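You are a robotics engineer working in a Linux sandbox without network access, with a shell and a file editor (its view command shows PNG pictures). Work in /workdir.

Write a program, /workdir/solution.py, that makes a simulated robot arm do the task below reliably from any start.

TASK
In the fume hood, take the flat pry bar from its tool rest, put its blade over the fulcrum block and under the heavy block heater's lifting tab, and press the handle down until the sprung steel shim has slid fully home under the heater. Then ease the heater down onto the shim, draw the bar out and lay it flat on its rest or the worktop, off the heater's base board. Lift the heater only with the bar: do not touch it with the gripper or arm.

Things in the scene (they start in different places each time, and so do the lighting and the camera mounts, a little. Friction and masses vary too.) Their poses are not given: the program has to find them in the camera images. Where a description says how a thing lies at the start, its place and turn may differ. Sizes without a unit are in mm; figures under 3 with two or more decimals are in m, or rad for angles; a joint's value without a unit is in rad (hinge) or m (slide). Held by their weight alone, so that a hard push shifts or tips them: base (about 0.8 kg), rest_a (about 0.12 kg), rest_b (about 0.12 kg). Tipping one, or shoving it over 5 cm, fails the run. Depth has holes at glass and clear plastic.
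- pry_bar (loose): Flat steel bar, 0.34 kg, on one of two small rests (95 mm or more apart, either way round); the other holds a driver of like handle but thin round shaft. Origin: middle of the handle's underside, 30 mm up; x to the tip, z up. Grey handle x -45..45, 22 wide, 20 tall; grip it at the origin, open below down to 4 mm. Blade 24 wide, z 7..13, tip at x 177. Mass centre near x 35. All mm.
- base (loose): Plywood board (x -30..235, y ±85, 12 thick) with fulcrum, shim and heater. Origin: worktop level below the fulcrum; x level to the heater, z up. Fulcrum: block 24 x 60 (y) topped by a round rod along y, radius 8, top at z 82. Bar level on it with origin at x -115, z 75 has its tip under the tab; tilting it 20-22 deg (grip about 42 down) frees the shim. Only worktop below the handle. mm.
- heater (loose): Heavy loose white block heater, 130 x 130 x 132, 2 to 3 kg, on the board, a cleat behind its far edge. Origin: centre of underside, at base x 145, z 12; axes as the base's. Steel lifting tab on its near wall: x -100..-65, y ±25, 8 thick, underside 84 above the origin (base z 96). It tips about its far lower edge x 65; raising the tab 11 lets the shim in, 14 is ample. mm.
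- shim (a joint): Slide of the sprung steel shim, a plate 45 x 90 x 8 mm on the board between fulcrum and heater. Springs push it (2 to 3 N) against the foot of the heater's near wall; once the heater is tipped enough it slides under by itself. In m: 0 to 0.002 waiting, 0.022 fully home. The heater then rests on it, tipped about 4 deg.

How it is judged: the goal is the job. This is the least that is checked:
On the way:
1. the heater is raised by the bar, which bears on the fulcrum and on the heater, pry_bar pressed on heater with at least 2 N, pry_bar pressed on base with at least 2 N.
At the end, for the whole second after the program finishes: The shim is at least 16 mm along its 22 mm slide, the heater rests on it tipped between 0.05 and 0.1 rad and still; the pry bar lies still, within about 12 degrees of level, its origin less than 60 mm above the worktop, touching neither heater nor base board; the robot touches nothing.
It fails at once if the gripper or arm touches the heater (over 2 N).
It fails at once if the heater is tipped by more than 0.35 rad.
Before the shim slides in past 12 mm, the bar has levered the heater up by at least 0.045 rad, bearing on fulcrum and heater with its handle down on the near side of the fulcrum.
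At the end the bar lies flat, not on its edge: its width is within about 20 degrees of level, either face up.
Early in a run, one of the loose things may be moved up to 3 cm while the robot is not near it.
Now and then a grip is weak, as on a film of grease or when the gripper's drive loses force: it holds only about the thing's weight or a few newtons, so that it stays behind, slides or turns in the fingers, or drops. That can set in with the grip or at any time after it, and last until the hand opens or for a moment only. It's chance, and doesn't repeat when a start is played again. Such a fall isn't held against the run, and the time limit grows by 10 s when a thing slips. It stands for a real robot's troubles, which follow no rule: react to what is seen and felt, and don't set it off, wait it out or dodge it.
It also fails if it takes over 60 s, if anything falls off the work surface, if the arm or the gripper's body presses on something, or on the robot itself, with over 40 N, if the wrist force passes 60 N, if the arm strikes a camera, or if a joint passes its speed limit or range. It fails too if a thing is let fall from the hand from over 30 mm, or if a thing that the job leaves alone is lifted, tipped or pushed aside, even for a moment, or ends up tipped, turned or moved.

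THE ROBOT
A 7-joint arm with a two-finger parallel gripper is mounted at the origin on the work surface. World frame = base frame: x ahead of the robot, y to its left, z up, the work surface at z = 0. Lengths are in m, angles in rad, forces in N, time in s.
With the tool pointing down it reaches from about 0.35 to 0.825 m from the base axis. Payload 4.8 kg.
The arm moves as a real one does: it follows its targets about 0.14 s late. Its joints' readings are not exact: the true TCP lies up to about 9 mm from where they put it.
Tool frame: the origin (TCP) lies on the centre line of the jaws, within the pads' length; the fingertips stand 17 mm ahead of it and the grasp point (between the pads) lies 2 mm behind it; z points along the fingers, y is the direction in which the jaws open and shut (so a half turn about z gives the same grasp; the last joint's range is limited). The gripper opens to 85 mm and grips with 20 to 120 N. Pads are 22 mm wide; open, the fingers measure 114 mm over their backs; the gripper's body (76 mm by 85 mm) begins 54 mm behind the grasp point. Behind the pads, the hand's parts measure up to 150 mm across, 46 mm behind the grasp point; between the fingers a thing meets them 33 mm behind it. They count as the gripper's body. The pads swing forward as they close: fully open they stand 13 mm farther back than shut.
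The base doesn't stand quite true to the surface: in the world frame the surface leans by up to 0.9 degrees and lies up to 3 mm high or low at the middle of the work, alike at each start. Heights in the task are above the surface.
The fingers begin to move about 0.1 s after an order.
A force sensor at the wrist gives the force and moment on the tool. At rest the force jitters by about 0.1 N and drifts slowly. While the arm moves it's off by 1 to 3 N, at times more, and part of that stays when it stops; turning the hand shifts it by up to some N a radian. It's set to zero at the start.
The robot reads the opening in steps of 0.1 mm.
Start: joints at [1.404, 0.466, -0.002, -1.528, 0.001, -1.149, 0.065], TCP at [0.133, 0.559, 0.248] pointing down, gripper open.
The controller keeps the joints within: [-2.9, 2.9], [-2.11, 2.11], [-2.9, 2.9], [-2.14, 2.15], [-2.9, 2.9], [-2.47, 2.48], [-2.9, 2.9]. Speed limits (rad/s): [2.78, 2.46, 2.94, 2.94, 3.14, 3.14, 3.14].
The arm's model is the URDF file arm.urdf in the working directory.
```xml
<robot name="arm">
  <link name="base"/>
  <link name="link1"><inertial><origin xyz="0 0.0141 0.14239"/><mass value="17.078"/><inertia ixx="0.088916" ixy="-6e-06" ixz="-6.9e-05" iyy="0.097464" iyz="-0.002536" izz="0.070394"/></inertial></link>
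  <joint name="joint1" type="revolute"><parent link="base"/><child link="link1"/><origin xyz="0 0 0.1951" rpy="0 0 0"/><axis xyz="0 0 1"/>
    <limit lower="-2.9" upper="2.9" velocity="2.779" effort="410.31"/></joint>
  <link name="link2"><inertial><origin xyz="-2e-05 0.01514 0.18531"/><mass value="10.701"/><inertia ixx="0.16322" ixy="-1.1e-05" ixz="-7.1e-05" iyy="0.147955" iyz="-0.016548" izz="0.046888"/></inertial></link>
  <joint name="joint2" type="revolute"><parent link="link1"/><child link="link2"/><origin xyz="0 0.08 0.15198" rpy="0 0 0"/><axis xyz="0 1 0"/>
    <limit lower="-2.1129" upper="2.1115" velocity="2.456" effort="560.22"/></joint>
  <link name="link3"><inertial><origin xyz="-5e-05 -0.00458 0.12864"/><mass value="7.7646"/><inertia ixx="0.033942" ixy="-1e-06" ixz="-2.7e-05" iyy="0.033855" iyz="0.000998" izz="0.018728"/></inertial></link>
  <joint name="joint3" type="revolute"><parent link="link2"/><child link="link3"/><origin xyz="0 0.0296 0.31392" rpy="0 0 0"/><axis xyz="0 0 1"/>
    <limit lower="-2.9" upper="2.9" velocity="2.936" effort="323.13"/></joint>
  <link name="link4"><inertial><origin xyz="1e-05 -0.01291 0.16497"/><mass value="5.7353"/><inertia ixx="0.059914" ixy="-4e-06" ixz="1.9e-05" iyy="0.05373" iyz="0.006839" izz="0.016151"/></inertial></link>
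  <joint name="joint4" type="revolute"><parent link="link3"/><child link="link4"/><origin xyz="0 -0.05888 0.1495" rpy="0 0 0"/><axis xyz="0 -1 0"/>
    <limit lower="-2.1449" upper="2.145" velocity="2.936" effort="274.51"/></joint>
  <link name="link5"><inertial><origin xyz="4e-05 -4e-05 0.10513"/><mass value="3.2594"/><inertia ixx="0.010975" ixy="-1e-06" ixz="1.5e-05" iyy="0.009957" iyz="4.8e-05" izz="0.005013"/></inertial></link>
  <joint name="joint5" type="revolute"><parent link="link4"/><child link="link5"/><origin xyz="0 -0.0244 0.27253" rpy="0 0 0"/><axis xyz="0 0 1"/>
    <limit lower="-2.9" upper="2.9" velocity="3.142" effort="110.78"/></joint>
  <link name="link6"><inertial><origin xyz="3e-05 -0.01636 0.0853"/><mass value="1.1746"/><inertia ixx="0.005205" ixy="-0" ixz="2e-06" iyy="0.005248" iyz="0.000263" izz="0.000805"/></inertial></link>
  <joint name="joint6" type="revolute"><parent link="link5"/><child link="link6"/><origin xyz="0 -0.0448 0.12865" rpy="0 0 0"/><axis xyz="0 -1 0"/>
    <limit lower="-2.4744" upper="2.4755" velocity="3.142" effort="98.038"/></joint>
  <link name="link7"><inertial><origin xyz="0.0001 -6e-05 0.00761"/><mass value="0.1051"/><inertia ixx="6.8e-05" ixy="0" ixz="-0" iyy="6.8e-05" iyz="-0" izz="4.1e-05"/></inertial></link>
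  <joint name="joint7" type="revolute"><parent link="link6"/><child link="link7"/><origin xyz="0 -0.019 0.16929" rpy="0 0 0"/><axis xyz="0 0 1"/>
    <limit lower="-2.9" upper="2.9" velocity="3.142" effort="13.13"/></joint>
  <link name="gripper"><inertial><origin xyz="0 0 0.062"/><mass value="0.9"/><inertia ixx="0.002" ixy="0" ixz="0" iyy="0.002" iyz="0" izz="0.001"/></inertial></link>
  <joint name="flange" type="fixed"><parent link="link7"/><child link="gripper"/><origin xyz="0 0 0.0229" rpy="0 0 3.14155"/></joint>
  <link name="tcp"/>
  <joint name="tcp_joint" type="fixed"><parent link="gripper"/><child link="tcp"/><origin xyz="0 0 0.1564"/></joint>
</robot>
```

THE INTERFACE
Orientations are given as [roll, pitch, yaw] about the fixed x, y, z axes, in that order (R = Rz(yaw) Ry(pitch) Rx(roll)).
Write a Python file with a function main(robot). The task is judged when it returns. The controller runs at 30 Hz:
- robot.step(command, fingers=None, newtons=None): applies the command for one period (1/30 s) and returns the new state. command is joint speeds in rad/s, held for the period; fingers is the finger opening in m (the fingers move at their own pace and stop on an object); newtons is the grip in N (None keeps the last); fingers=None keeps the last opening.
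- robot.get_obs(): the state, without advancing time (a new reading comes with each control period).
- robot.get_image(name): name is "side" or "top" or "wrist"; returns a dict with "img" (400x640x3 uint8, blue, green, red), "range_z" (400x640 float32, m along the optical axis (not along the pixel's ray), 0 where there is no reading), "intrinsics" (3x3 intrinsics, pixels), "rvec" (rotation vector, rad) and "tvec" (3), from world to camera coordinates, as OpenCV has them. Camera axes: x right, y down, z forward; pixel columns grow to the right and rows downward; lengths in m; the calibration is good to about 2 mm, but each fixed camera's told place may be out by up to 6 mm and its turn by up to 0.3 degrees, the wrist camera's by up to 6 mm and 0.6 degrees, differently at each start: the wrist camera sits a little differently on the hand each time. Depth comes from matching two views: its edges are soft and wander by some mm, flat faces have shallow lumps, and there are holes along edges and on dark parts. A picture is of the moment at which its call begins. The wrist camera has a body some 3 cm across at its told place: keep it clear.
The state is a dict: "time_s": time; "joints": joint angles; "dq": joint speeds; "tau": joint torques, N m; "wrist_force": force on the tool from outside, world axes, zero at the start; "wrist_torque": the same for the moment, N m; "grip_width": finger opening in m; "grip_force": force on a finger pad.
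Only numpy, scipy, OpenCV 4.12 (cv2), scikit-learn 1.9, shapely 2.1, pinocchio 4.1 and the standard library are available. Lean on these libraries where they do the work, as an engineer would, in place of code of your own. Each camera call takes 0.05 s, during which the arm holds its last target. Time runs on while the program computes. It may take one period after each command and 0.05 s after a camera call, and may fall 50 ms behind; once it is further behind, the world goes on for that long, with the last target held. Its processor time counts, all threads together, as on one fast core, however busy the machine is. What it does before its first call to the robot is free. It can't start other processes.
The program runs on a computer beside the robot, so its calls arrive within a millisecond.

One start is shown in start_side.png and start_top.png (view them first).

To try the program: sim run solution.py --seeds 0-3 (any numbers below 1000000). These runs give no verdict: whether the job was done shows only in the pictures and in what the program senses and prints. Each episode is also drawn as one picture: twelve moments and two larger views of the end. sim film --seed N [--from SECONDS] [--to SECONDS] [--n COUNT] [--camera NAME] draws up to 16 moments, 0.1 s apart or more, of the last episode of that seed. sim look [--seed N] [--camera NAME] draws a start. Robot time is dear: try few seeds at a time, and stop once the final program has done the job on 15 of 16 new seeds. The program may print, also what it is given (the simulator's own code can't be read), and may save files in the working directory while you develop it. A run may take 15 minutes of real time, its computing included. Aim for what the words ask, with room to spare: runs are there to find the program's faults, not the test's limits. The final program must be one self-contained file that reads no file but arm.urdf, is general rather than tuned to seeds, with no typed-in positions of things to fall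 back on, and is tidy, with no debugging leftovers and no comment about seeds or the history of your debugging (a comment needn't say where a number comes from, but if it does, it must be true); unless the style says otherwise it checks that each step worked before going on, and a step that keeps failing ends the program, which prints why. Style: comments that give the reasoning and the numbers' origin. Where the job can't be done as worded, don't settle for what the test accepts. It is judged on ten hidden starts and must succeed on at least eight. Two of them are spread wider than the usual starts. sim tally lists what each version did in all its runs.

View /workdir/start_side.png

View /workdir/start_top.png

```bash
cd /workdir; ls -la; sim --help; cat arm.urdf | head -5; nproc; which python python3
```

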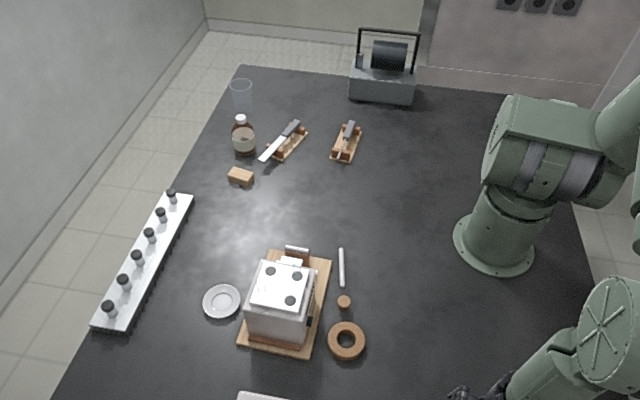

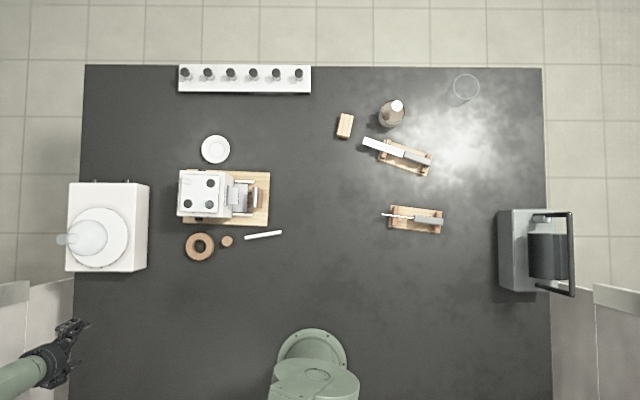

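```text
total 656
drwxr-xr-x  3 agent agent   4096 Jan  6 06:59 .
drwxr-xr-x 23 root  root    4096 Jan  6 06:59 ..
-rw-r--r--  1 agent agent   3493 Jan  1  1970 arm.urdf
drwxr-xr-x  2 agent agent   4096 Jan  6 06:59 pics
-rw-r--r--  1 agent agent 348487 Jan  1  1970 start_side.png
-rw-r--r--  1 agent agent 299735 Jan  1  1970 start_top.png
usage: sim [-h] {run,look,film,tally} ...

positional arguments:
  {run,look,film,tally}

options:
  -h, --help            show this help message and exit
<robot name="arm">
  <link name="base"/>
  <link name="link1"><inertial><origin xyz="0 0.0141 0.14239"/><mass value="17.078"/><inertia ixx="0.088916" ixy="-6e-06" ixz="-6.9e-05" iyy="0.097464" iyz="-0.002536" izz="0.070394"/></inertial></link>
  <joint name="joint1" type="revolute"><parent link="base"/><child link="link1"/><origin xyz="0 0 0.1951" rpy="0 0 0"/><axis xyz="0 0 1"/>
    <limit lower="-2.9" upper="2.9" velocity="2.779" effort="410.31"/></joint>
4
/bin/python
/bin/python3
```

```bash
cd /workdir; for c in run look film tally; do sim $c --help; done; ls pics; python -c "import matplotlib; print(matplotlib.__version__)"; python -c "import pinocchio, cv2; print(pinocchio.__version__)"
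```

```text
usage: sim run [-h] [--seeds SEEDS] [--film] program

positional arguments:
  program

options:
  -h, --help     show this help message and exit
  --seeds SEEDS
  --film
usage: sim look [-h] [--seed SEED] [--camera CAMERA]

options:
  -h, --help       show this help message and exit
  --seed SEED
  --camera CAMERA
usage: sim film [-h] [--seed SEED] [--from START] [--to STOP] [--n N]
                [--camera CAMERA]

options:
  -h, --help       show this help message and exit
  --seed SEED
  --from START
  --to STOP
  --n N
  --camera CAMERA
usage: sim tally [-h] [program]

positional arguments:
  program

options:
  -h, --help  show this help message and exit
4.1.0
Traceback (most recent call last):
  File "<string>", line 1, in <module>
    import matplotlib; print(matplotlib.__version__)
    ^^^^^^^^^^^^^^^^^
ModuleNotFoundError: No module named 'matplotlib'
```

```bash
cd /workdir; mkdir -p dev data; cat > dev/cap.py <<'E'
import numpy as np, pickle, os, time
def main(robot):
    o=robot.get_obs()
    d={n:robot.get_image(n) for n in ("top","side","wrist")}
    d['obs']=o
    k=len(os.listdir('data'))
    pickle.dump(d,open(f'data/s{time.time():.3f}_{os.getpid()}.pkl','wb'))
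    print(o)
    for n in ("top","side","wrist"):
        print(n,d[n]['intrinsics'],d[n]['rvec'],d[n]['tvec'])
E
sim run dev/cap.py --seeds 0-1; ls data pics; for s in 1 2 3 4 5 6; do sim look --seed $s --camera top; done
```

```text
seed 0: ran (1.45 s)
  peaks (forces smoothed over 0.04 s; joint_speed as a share of its limit): {'wrist_N': 0.03, 'joint_speed': 0.0}
  printed:
    {'time_s': 0.0, 'joints': array([ 1.40440389e+00,  4.66218832e-01, -1.50853597e-03, -1.52818858e+00,
            8.64421436e-04, -1.14871839e+00,  6.46122975e-02]), 'dq': array([-0.00161164, -0.00053828, -0.0012683 ,  0.00025808,  0.00069974,
            0.00224905,  0.00024154]), 'tau': array([-7.80891661e-01, -9.69464673e+01, -4.98273787e+00,  2.73300082e+01,
           -1.27768644e+00,  1.95327256e-02,  2.72246650e-02]), 'wrist_force': array([0., 0., 0.]), 'wrist_torque': array([-0.00194575, -0.00125858, -0.00292672]), 'grip_force': 0.0, 'grip_width': 0.085426}
    top [[371.04932273   0.         320.23536858]
     [  0.         371.04932273 198.82539055]
     [  0.           0.           1.        ]] [ 2.17656146 -2.19267496  0.07760982] [-0.04502568  0.5111467   1.15427071]
    side [[429.81635633   0.         317.77923502]
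     [  0.         429.81635633 194.75147302]
     [  0.           0.           1.        ]] [ 0.30044621 -2.85880707  1.13386791] [0.48779565 0.14773392 1.16458975]
    wrist [[377.85179835   0.         317.32059049]
     [  0.         377.85179835 194.82932364]
     [  0.           0.           1.        ]] [-2.7901265   0.32537236  0.0573877 ] [0.00183986 0.50120089 0.56899406]
seed 1: ran (1.45 s)
  peaks (forces smoothed over 0.04 s; joint_speed as a share of its limit): {'wrist_N': 0.03, 'joint_speed': 0.0}
  printed:
    {'time_s': 0.0, 'joints': array([ 1.40441194e+00,  4.66226212e-01, -1.51976607e-03, -1.52819660e+00,
            8.66696204e-04, -1.14869709e+00,  6.45963809e-02]), 'dq': array([-1.37827538e-03,  5.43774057e-05,  1.77637173e-03,  1.63864101e-03,
            9.00055154e-04,  1.03771340e-03,  6.98743626e-04]), 'tau': array([-7.76928541e-01, -9.69169780e+01, -4.96856125e+00,  2.73651120e+01,
           -1.25141768e+00,  3.08587136e-02,  2.67629407e-02]), 'wrist_force': array([0., 0., 0.]), 'wrist_torque': array([ 0.00288811, -0.00660787,  0.00195501]), 'grip_force': 0.0, 'grip_width': 0.085426}
    top [[371.04932273   0.         320.23536858]
     [  0.         371.04932273 198.82539055]
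     [  0.           0.           1.        ]] [ 2.15537628 -2.19976045  0.08362588] [-0.02389346  0.50712006  1.17195643]
    side [[429.81635633   0.         317.77923502]
     [  0.         429.81635633 194.75147302]
     [  0.           0.           1.        ]] [ 0.23301569 -2.85633333  1.11909036] [0.49273527 0.11808318 1.18695052]
    wrist [[377.85179835   0.         317.32059049]
     [  0.         377.85179835 194.82932364]
     [  0.           0.           1.        ]] [-2.7901265   0.32537236  0.0573877 ] [0.00183998 0.50120006 0.56899735]
2 run
data:
s1799218824.999_938.pkl
s1799218825.079_939.pkl

pics:
picture: /workdir/pics/look_1.png
picture: /workdir/pics/look_2.png
picture: /workdir/pics/look_3.png
picture: /workdir/pics/look_4.png
picture: /workdir/pics/look_5.png
picture: /workdir/pics/look_6.png
```

```bash
cd /workdir; for s in 7 8 9 10 11 12; do sim look --seed $s --camera top >/dev/null; done; python -c "
import cv2,numpy as np
im=[cv2.imread(f'pics/look_{i}.png') for i in range(1,13)]
print(im[0].shape)
im=[cv2.resize(i,(640,400)) for i in im]
cv2.imwrite('m.png',np.vstack([np.hstack(im[i:i+3]) for i in (0,3,6,9)]))
import pickle,glob
d=pickle.load(open(sorted(glob.glob('data/*'))[0],'rb'))
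cv2.imwrite('w.png',d['wrist']['img'])
"
```

View /workdir/m.png

View /workdir/w.png

```text
(400, 640, 3)
```

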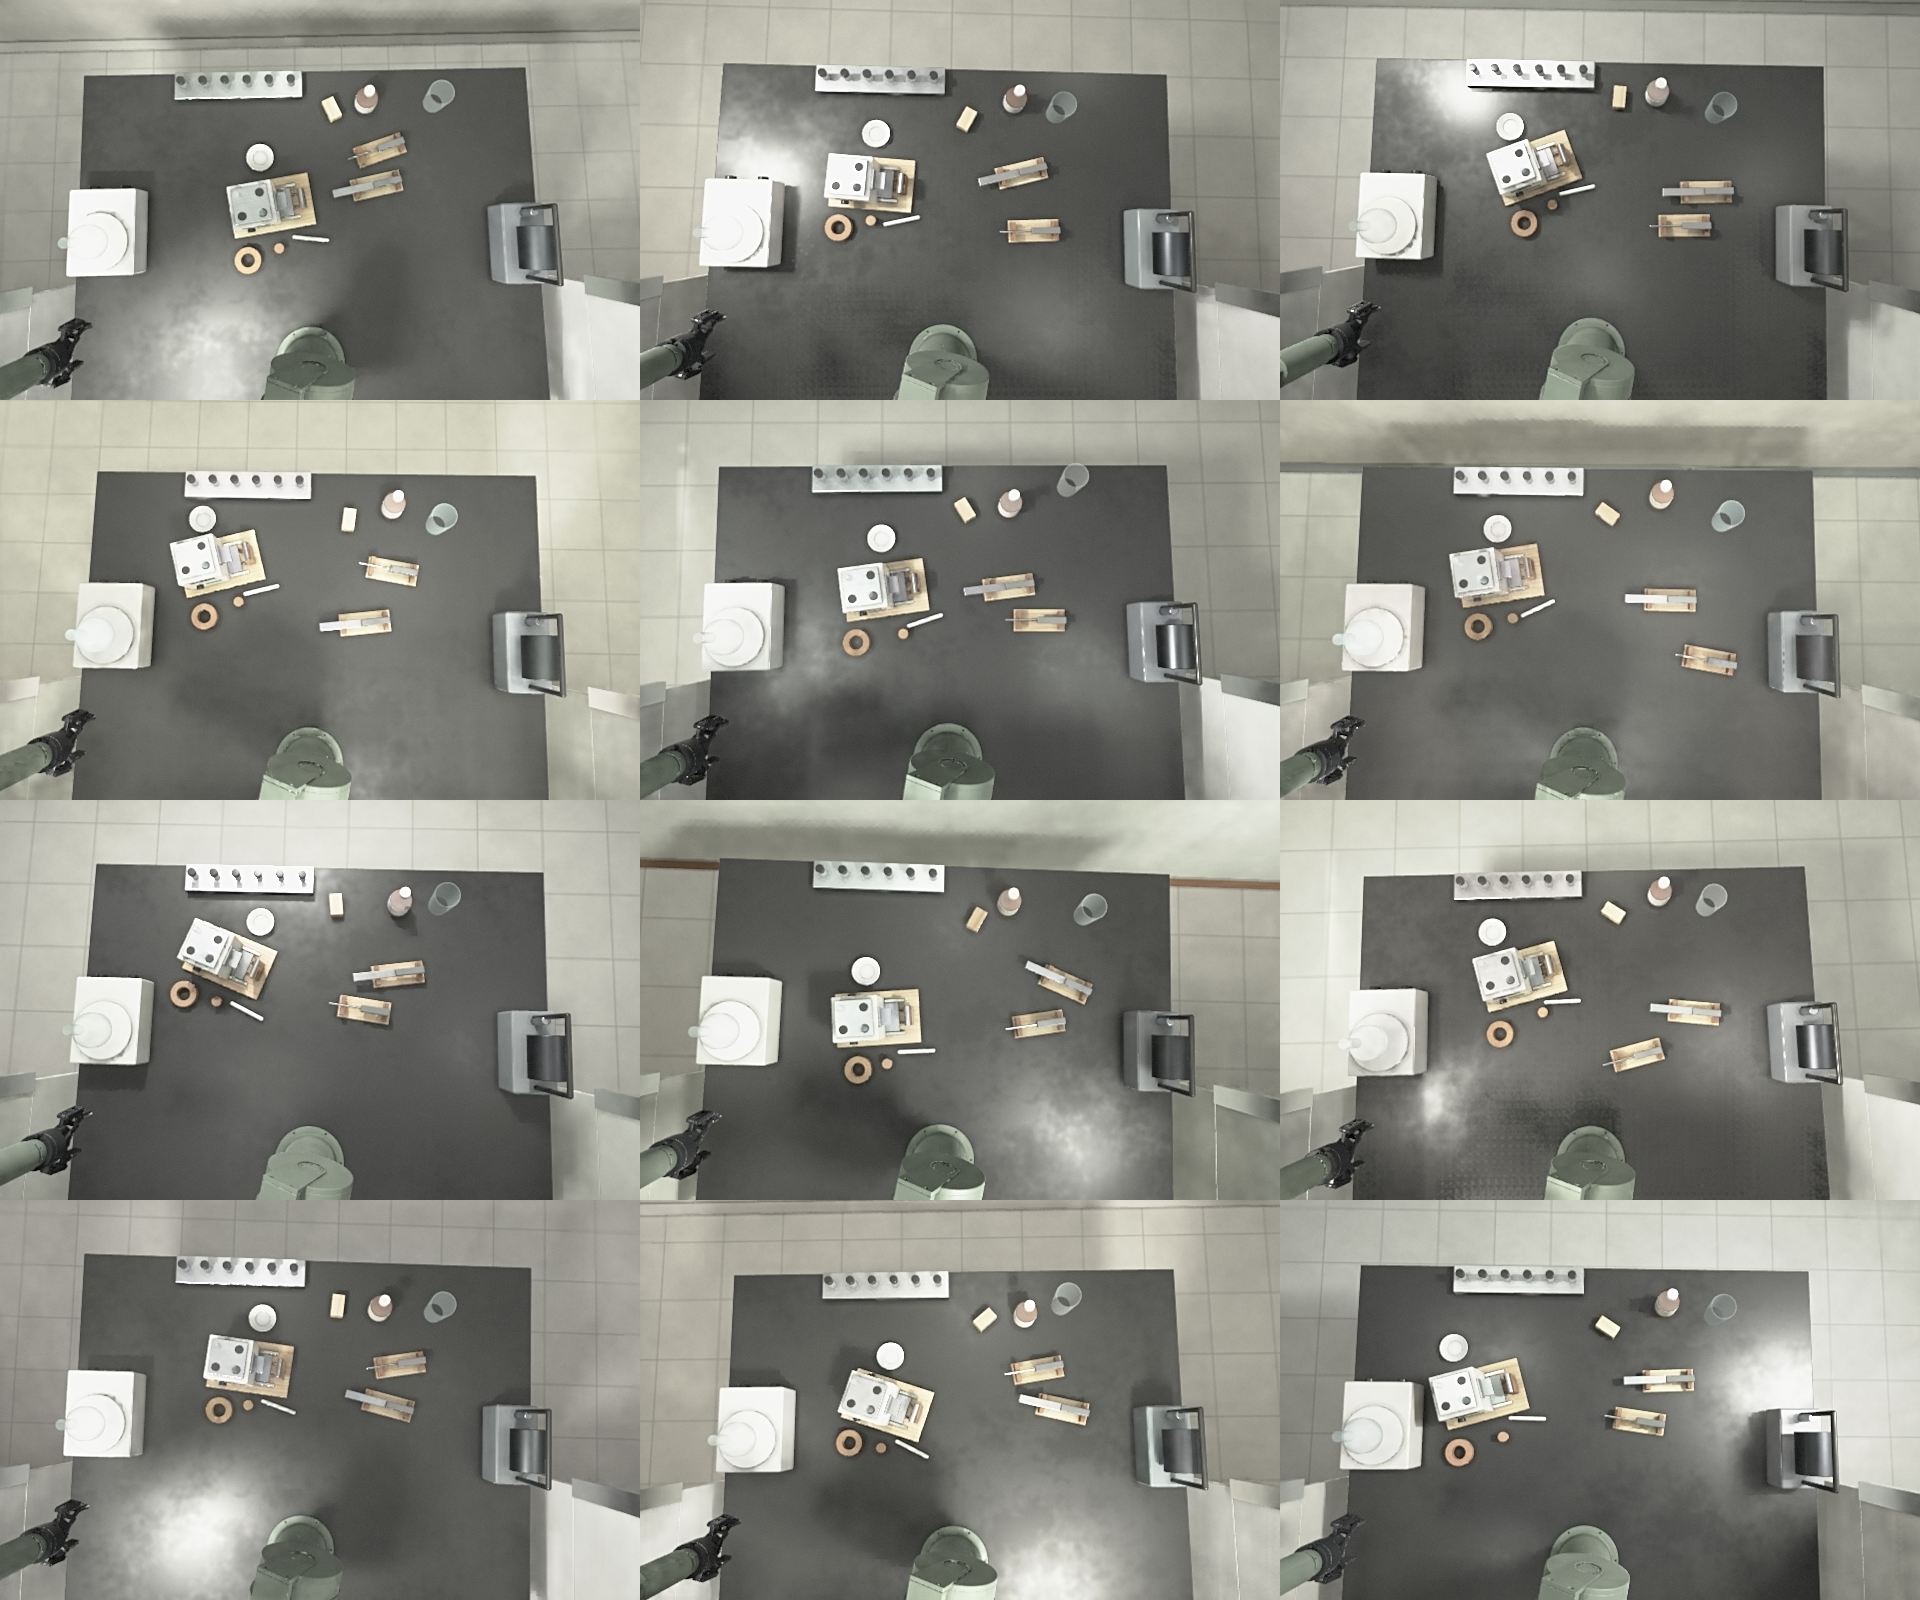

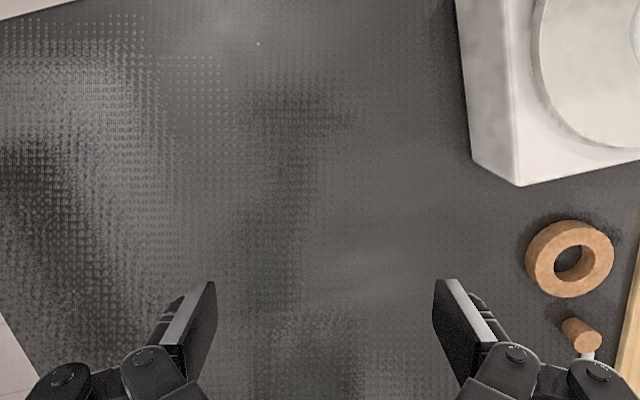

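```bash
cd /workdir; cat > dev/u.py <<'E'
import numpy as np, cv2, pickle, glob, pinocchio as pin
np.set_printoptions(precision=4,suppress=True,linewidth=150)
M=pin.buildModelFromUrdf('arm.urdf');D=M.createData();F=M.getFrameId('tcp')
def fk(q):
    pin.framesForwardKinematics(M,D,np.array(q));return D.oMf[F].homogeneous.copy()
def camT(im):
    T=np.eye(4);T[:3,:3]=cv2.Rodrigues(np.array(im['rvec']))[0];T[:3,3]=np.ravel(im['tvec']);return np.linalg.inv(T)
def cloud(im):
    K=im['intrinsics'];z=im['range_z'];v,u=np.mgrid[:400,:640]
    P=np.stack([(u-K[0,2])/K[0,0]*z,(v-K[1,2])/K[1,1]*z,z],-1);T=camT(im)
    return P@T[:3,:3].T+T[:3,3]
def hviz(im,lo=-0.01,hi=0.16):
    P=cloud(im);h=np.clip((P[...,2]-lo)/(hi-lo),0,1)
    c=cv2.applyColorMap((h*255).astype(np.uint8),cv2.COLORMAP_TURBO);c[im['range_z']==0]=0;return c
E
python -c "
import sys;sys.path.insert(0,'dev')
from u import *
d=pickle.load(open(sorted(glob.glob('data/*'))[0],'rb'))
T=fk(d['obs']['joints']);print(T);print(np.linalg.inv(T)@camT(d['wrist']));print(camT(d['top']),camT(d['side']))
a=hviz(d['top'])[60:280,140:480];b=d['top']['img'][60:280,140:480]
cv2.imwrite('m.png',np.vstack([cv2.resize(np.hstack([a,b]),None,fx=2.8,fy=2.8,interpolation=cv2.INTER_NEAREST),cv2.resize(np.hstack([hviz(d['side']),hviz(d['wrist'])]),(1904,595))]))
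"
```

View /workdir/m.png

```text
[[ 0.2306  0.9731 -0.0004  0.1325]
 [ 0.9731 -0.2306 -0.0015  0.5591]
 [-0.0015 -0.     -1.      0.2476]
 [ 0.      0.      0.      1.    ]]
[[ 0.0002 -0.9451 -0.3268  0.0855]
 [ 1.      0.0007 -0.0015 -0.0013]
 [ 0.0017 -0.3268  0.9451 -0.1255]
 [ 0.      0.      0.      1.    ]]
[[-0.0073 -0.9974  0.0716  0.4269]
 [-1.      0.0074  0.0003 -0.0492]
 [-0.0009 -0.0716 -0.9974  1.1879]
 [ 0.      0.      0.      1.    ]] [[-0.9798 -0.1609  0.1189  0.3632]
 [-0.1987  0.712  -0.6735  0.7761]
 [ 0.0237 -0.6835 -0.7296  0.9391]
 [ 0.      0.      0.      1.    ]]
```

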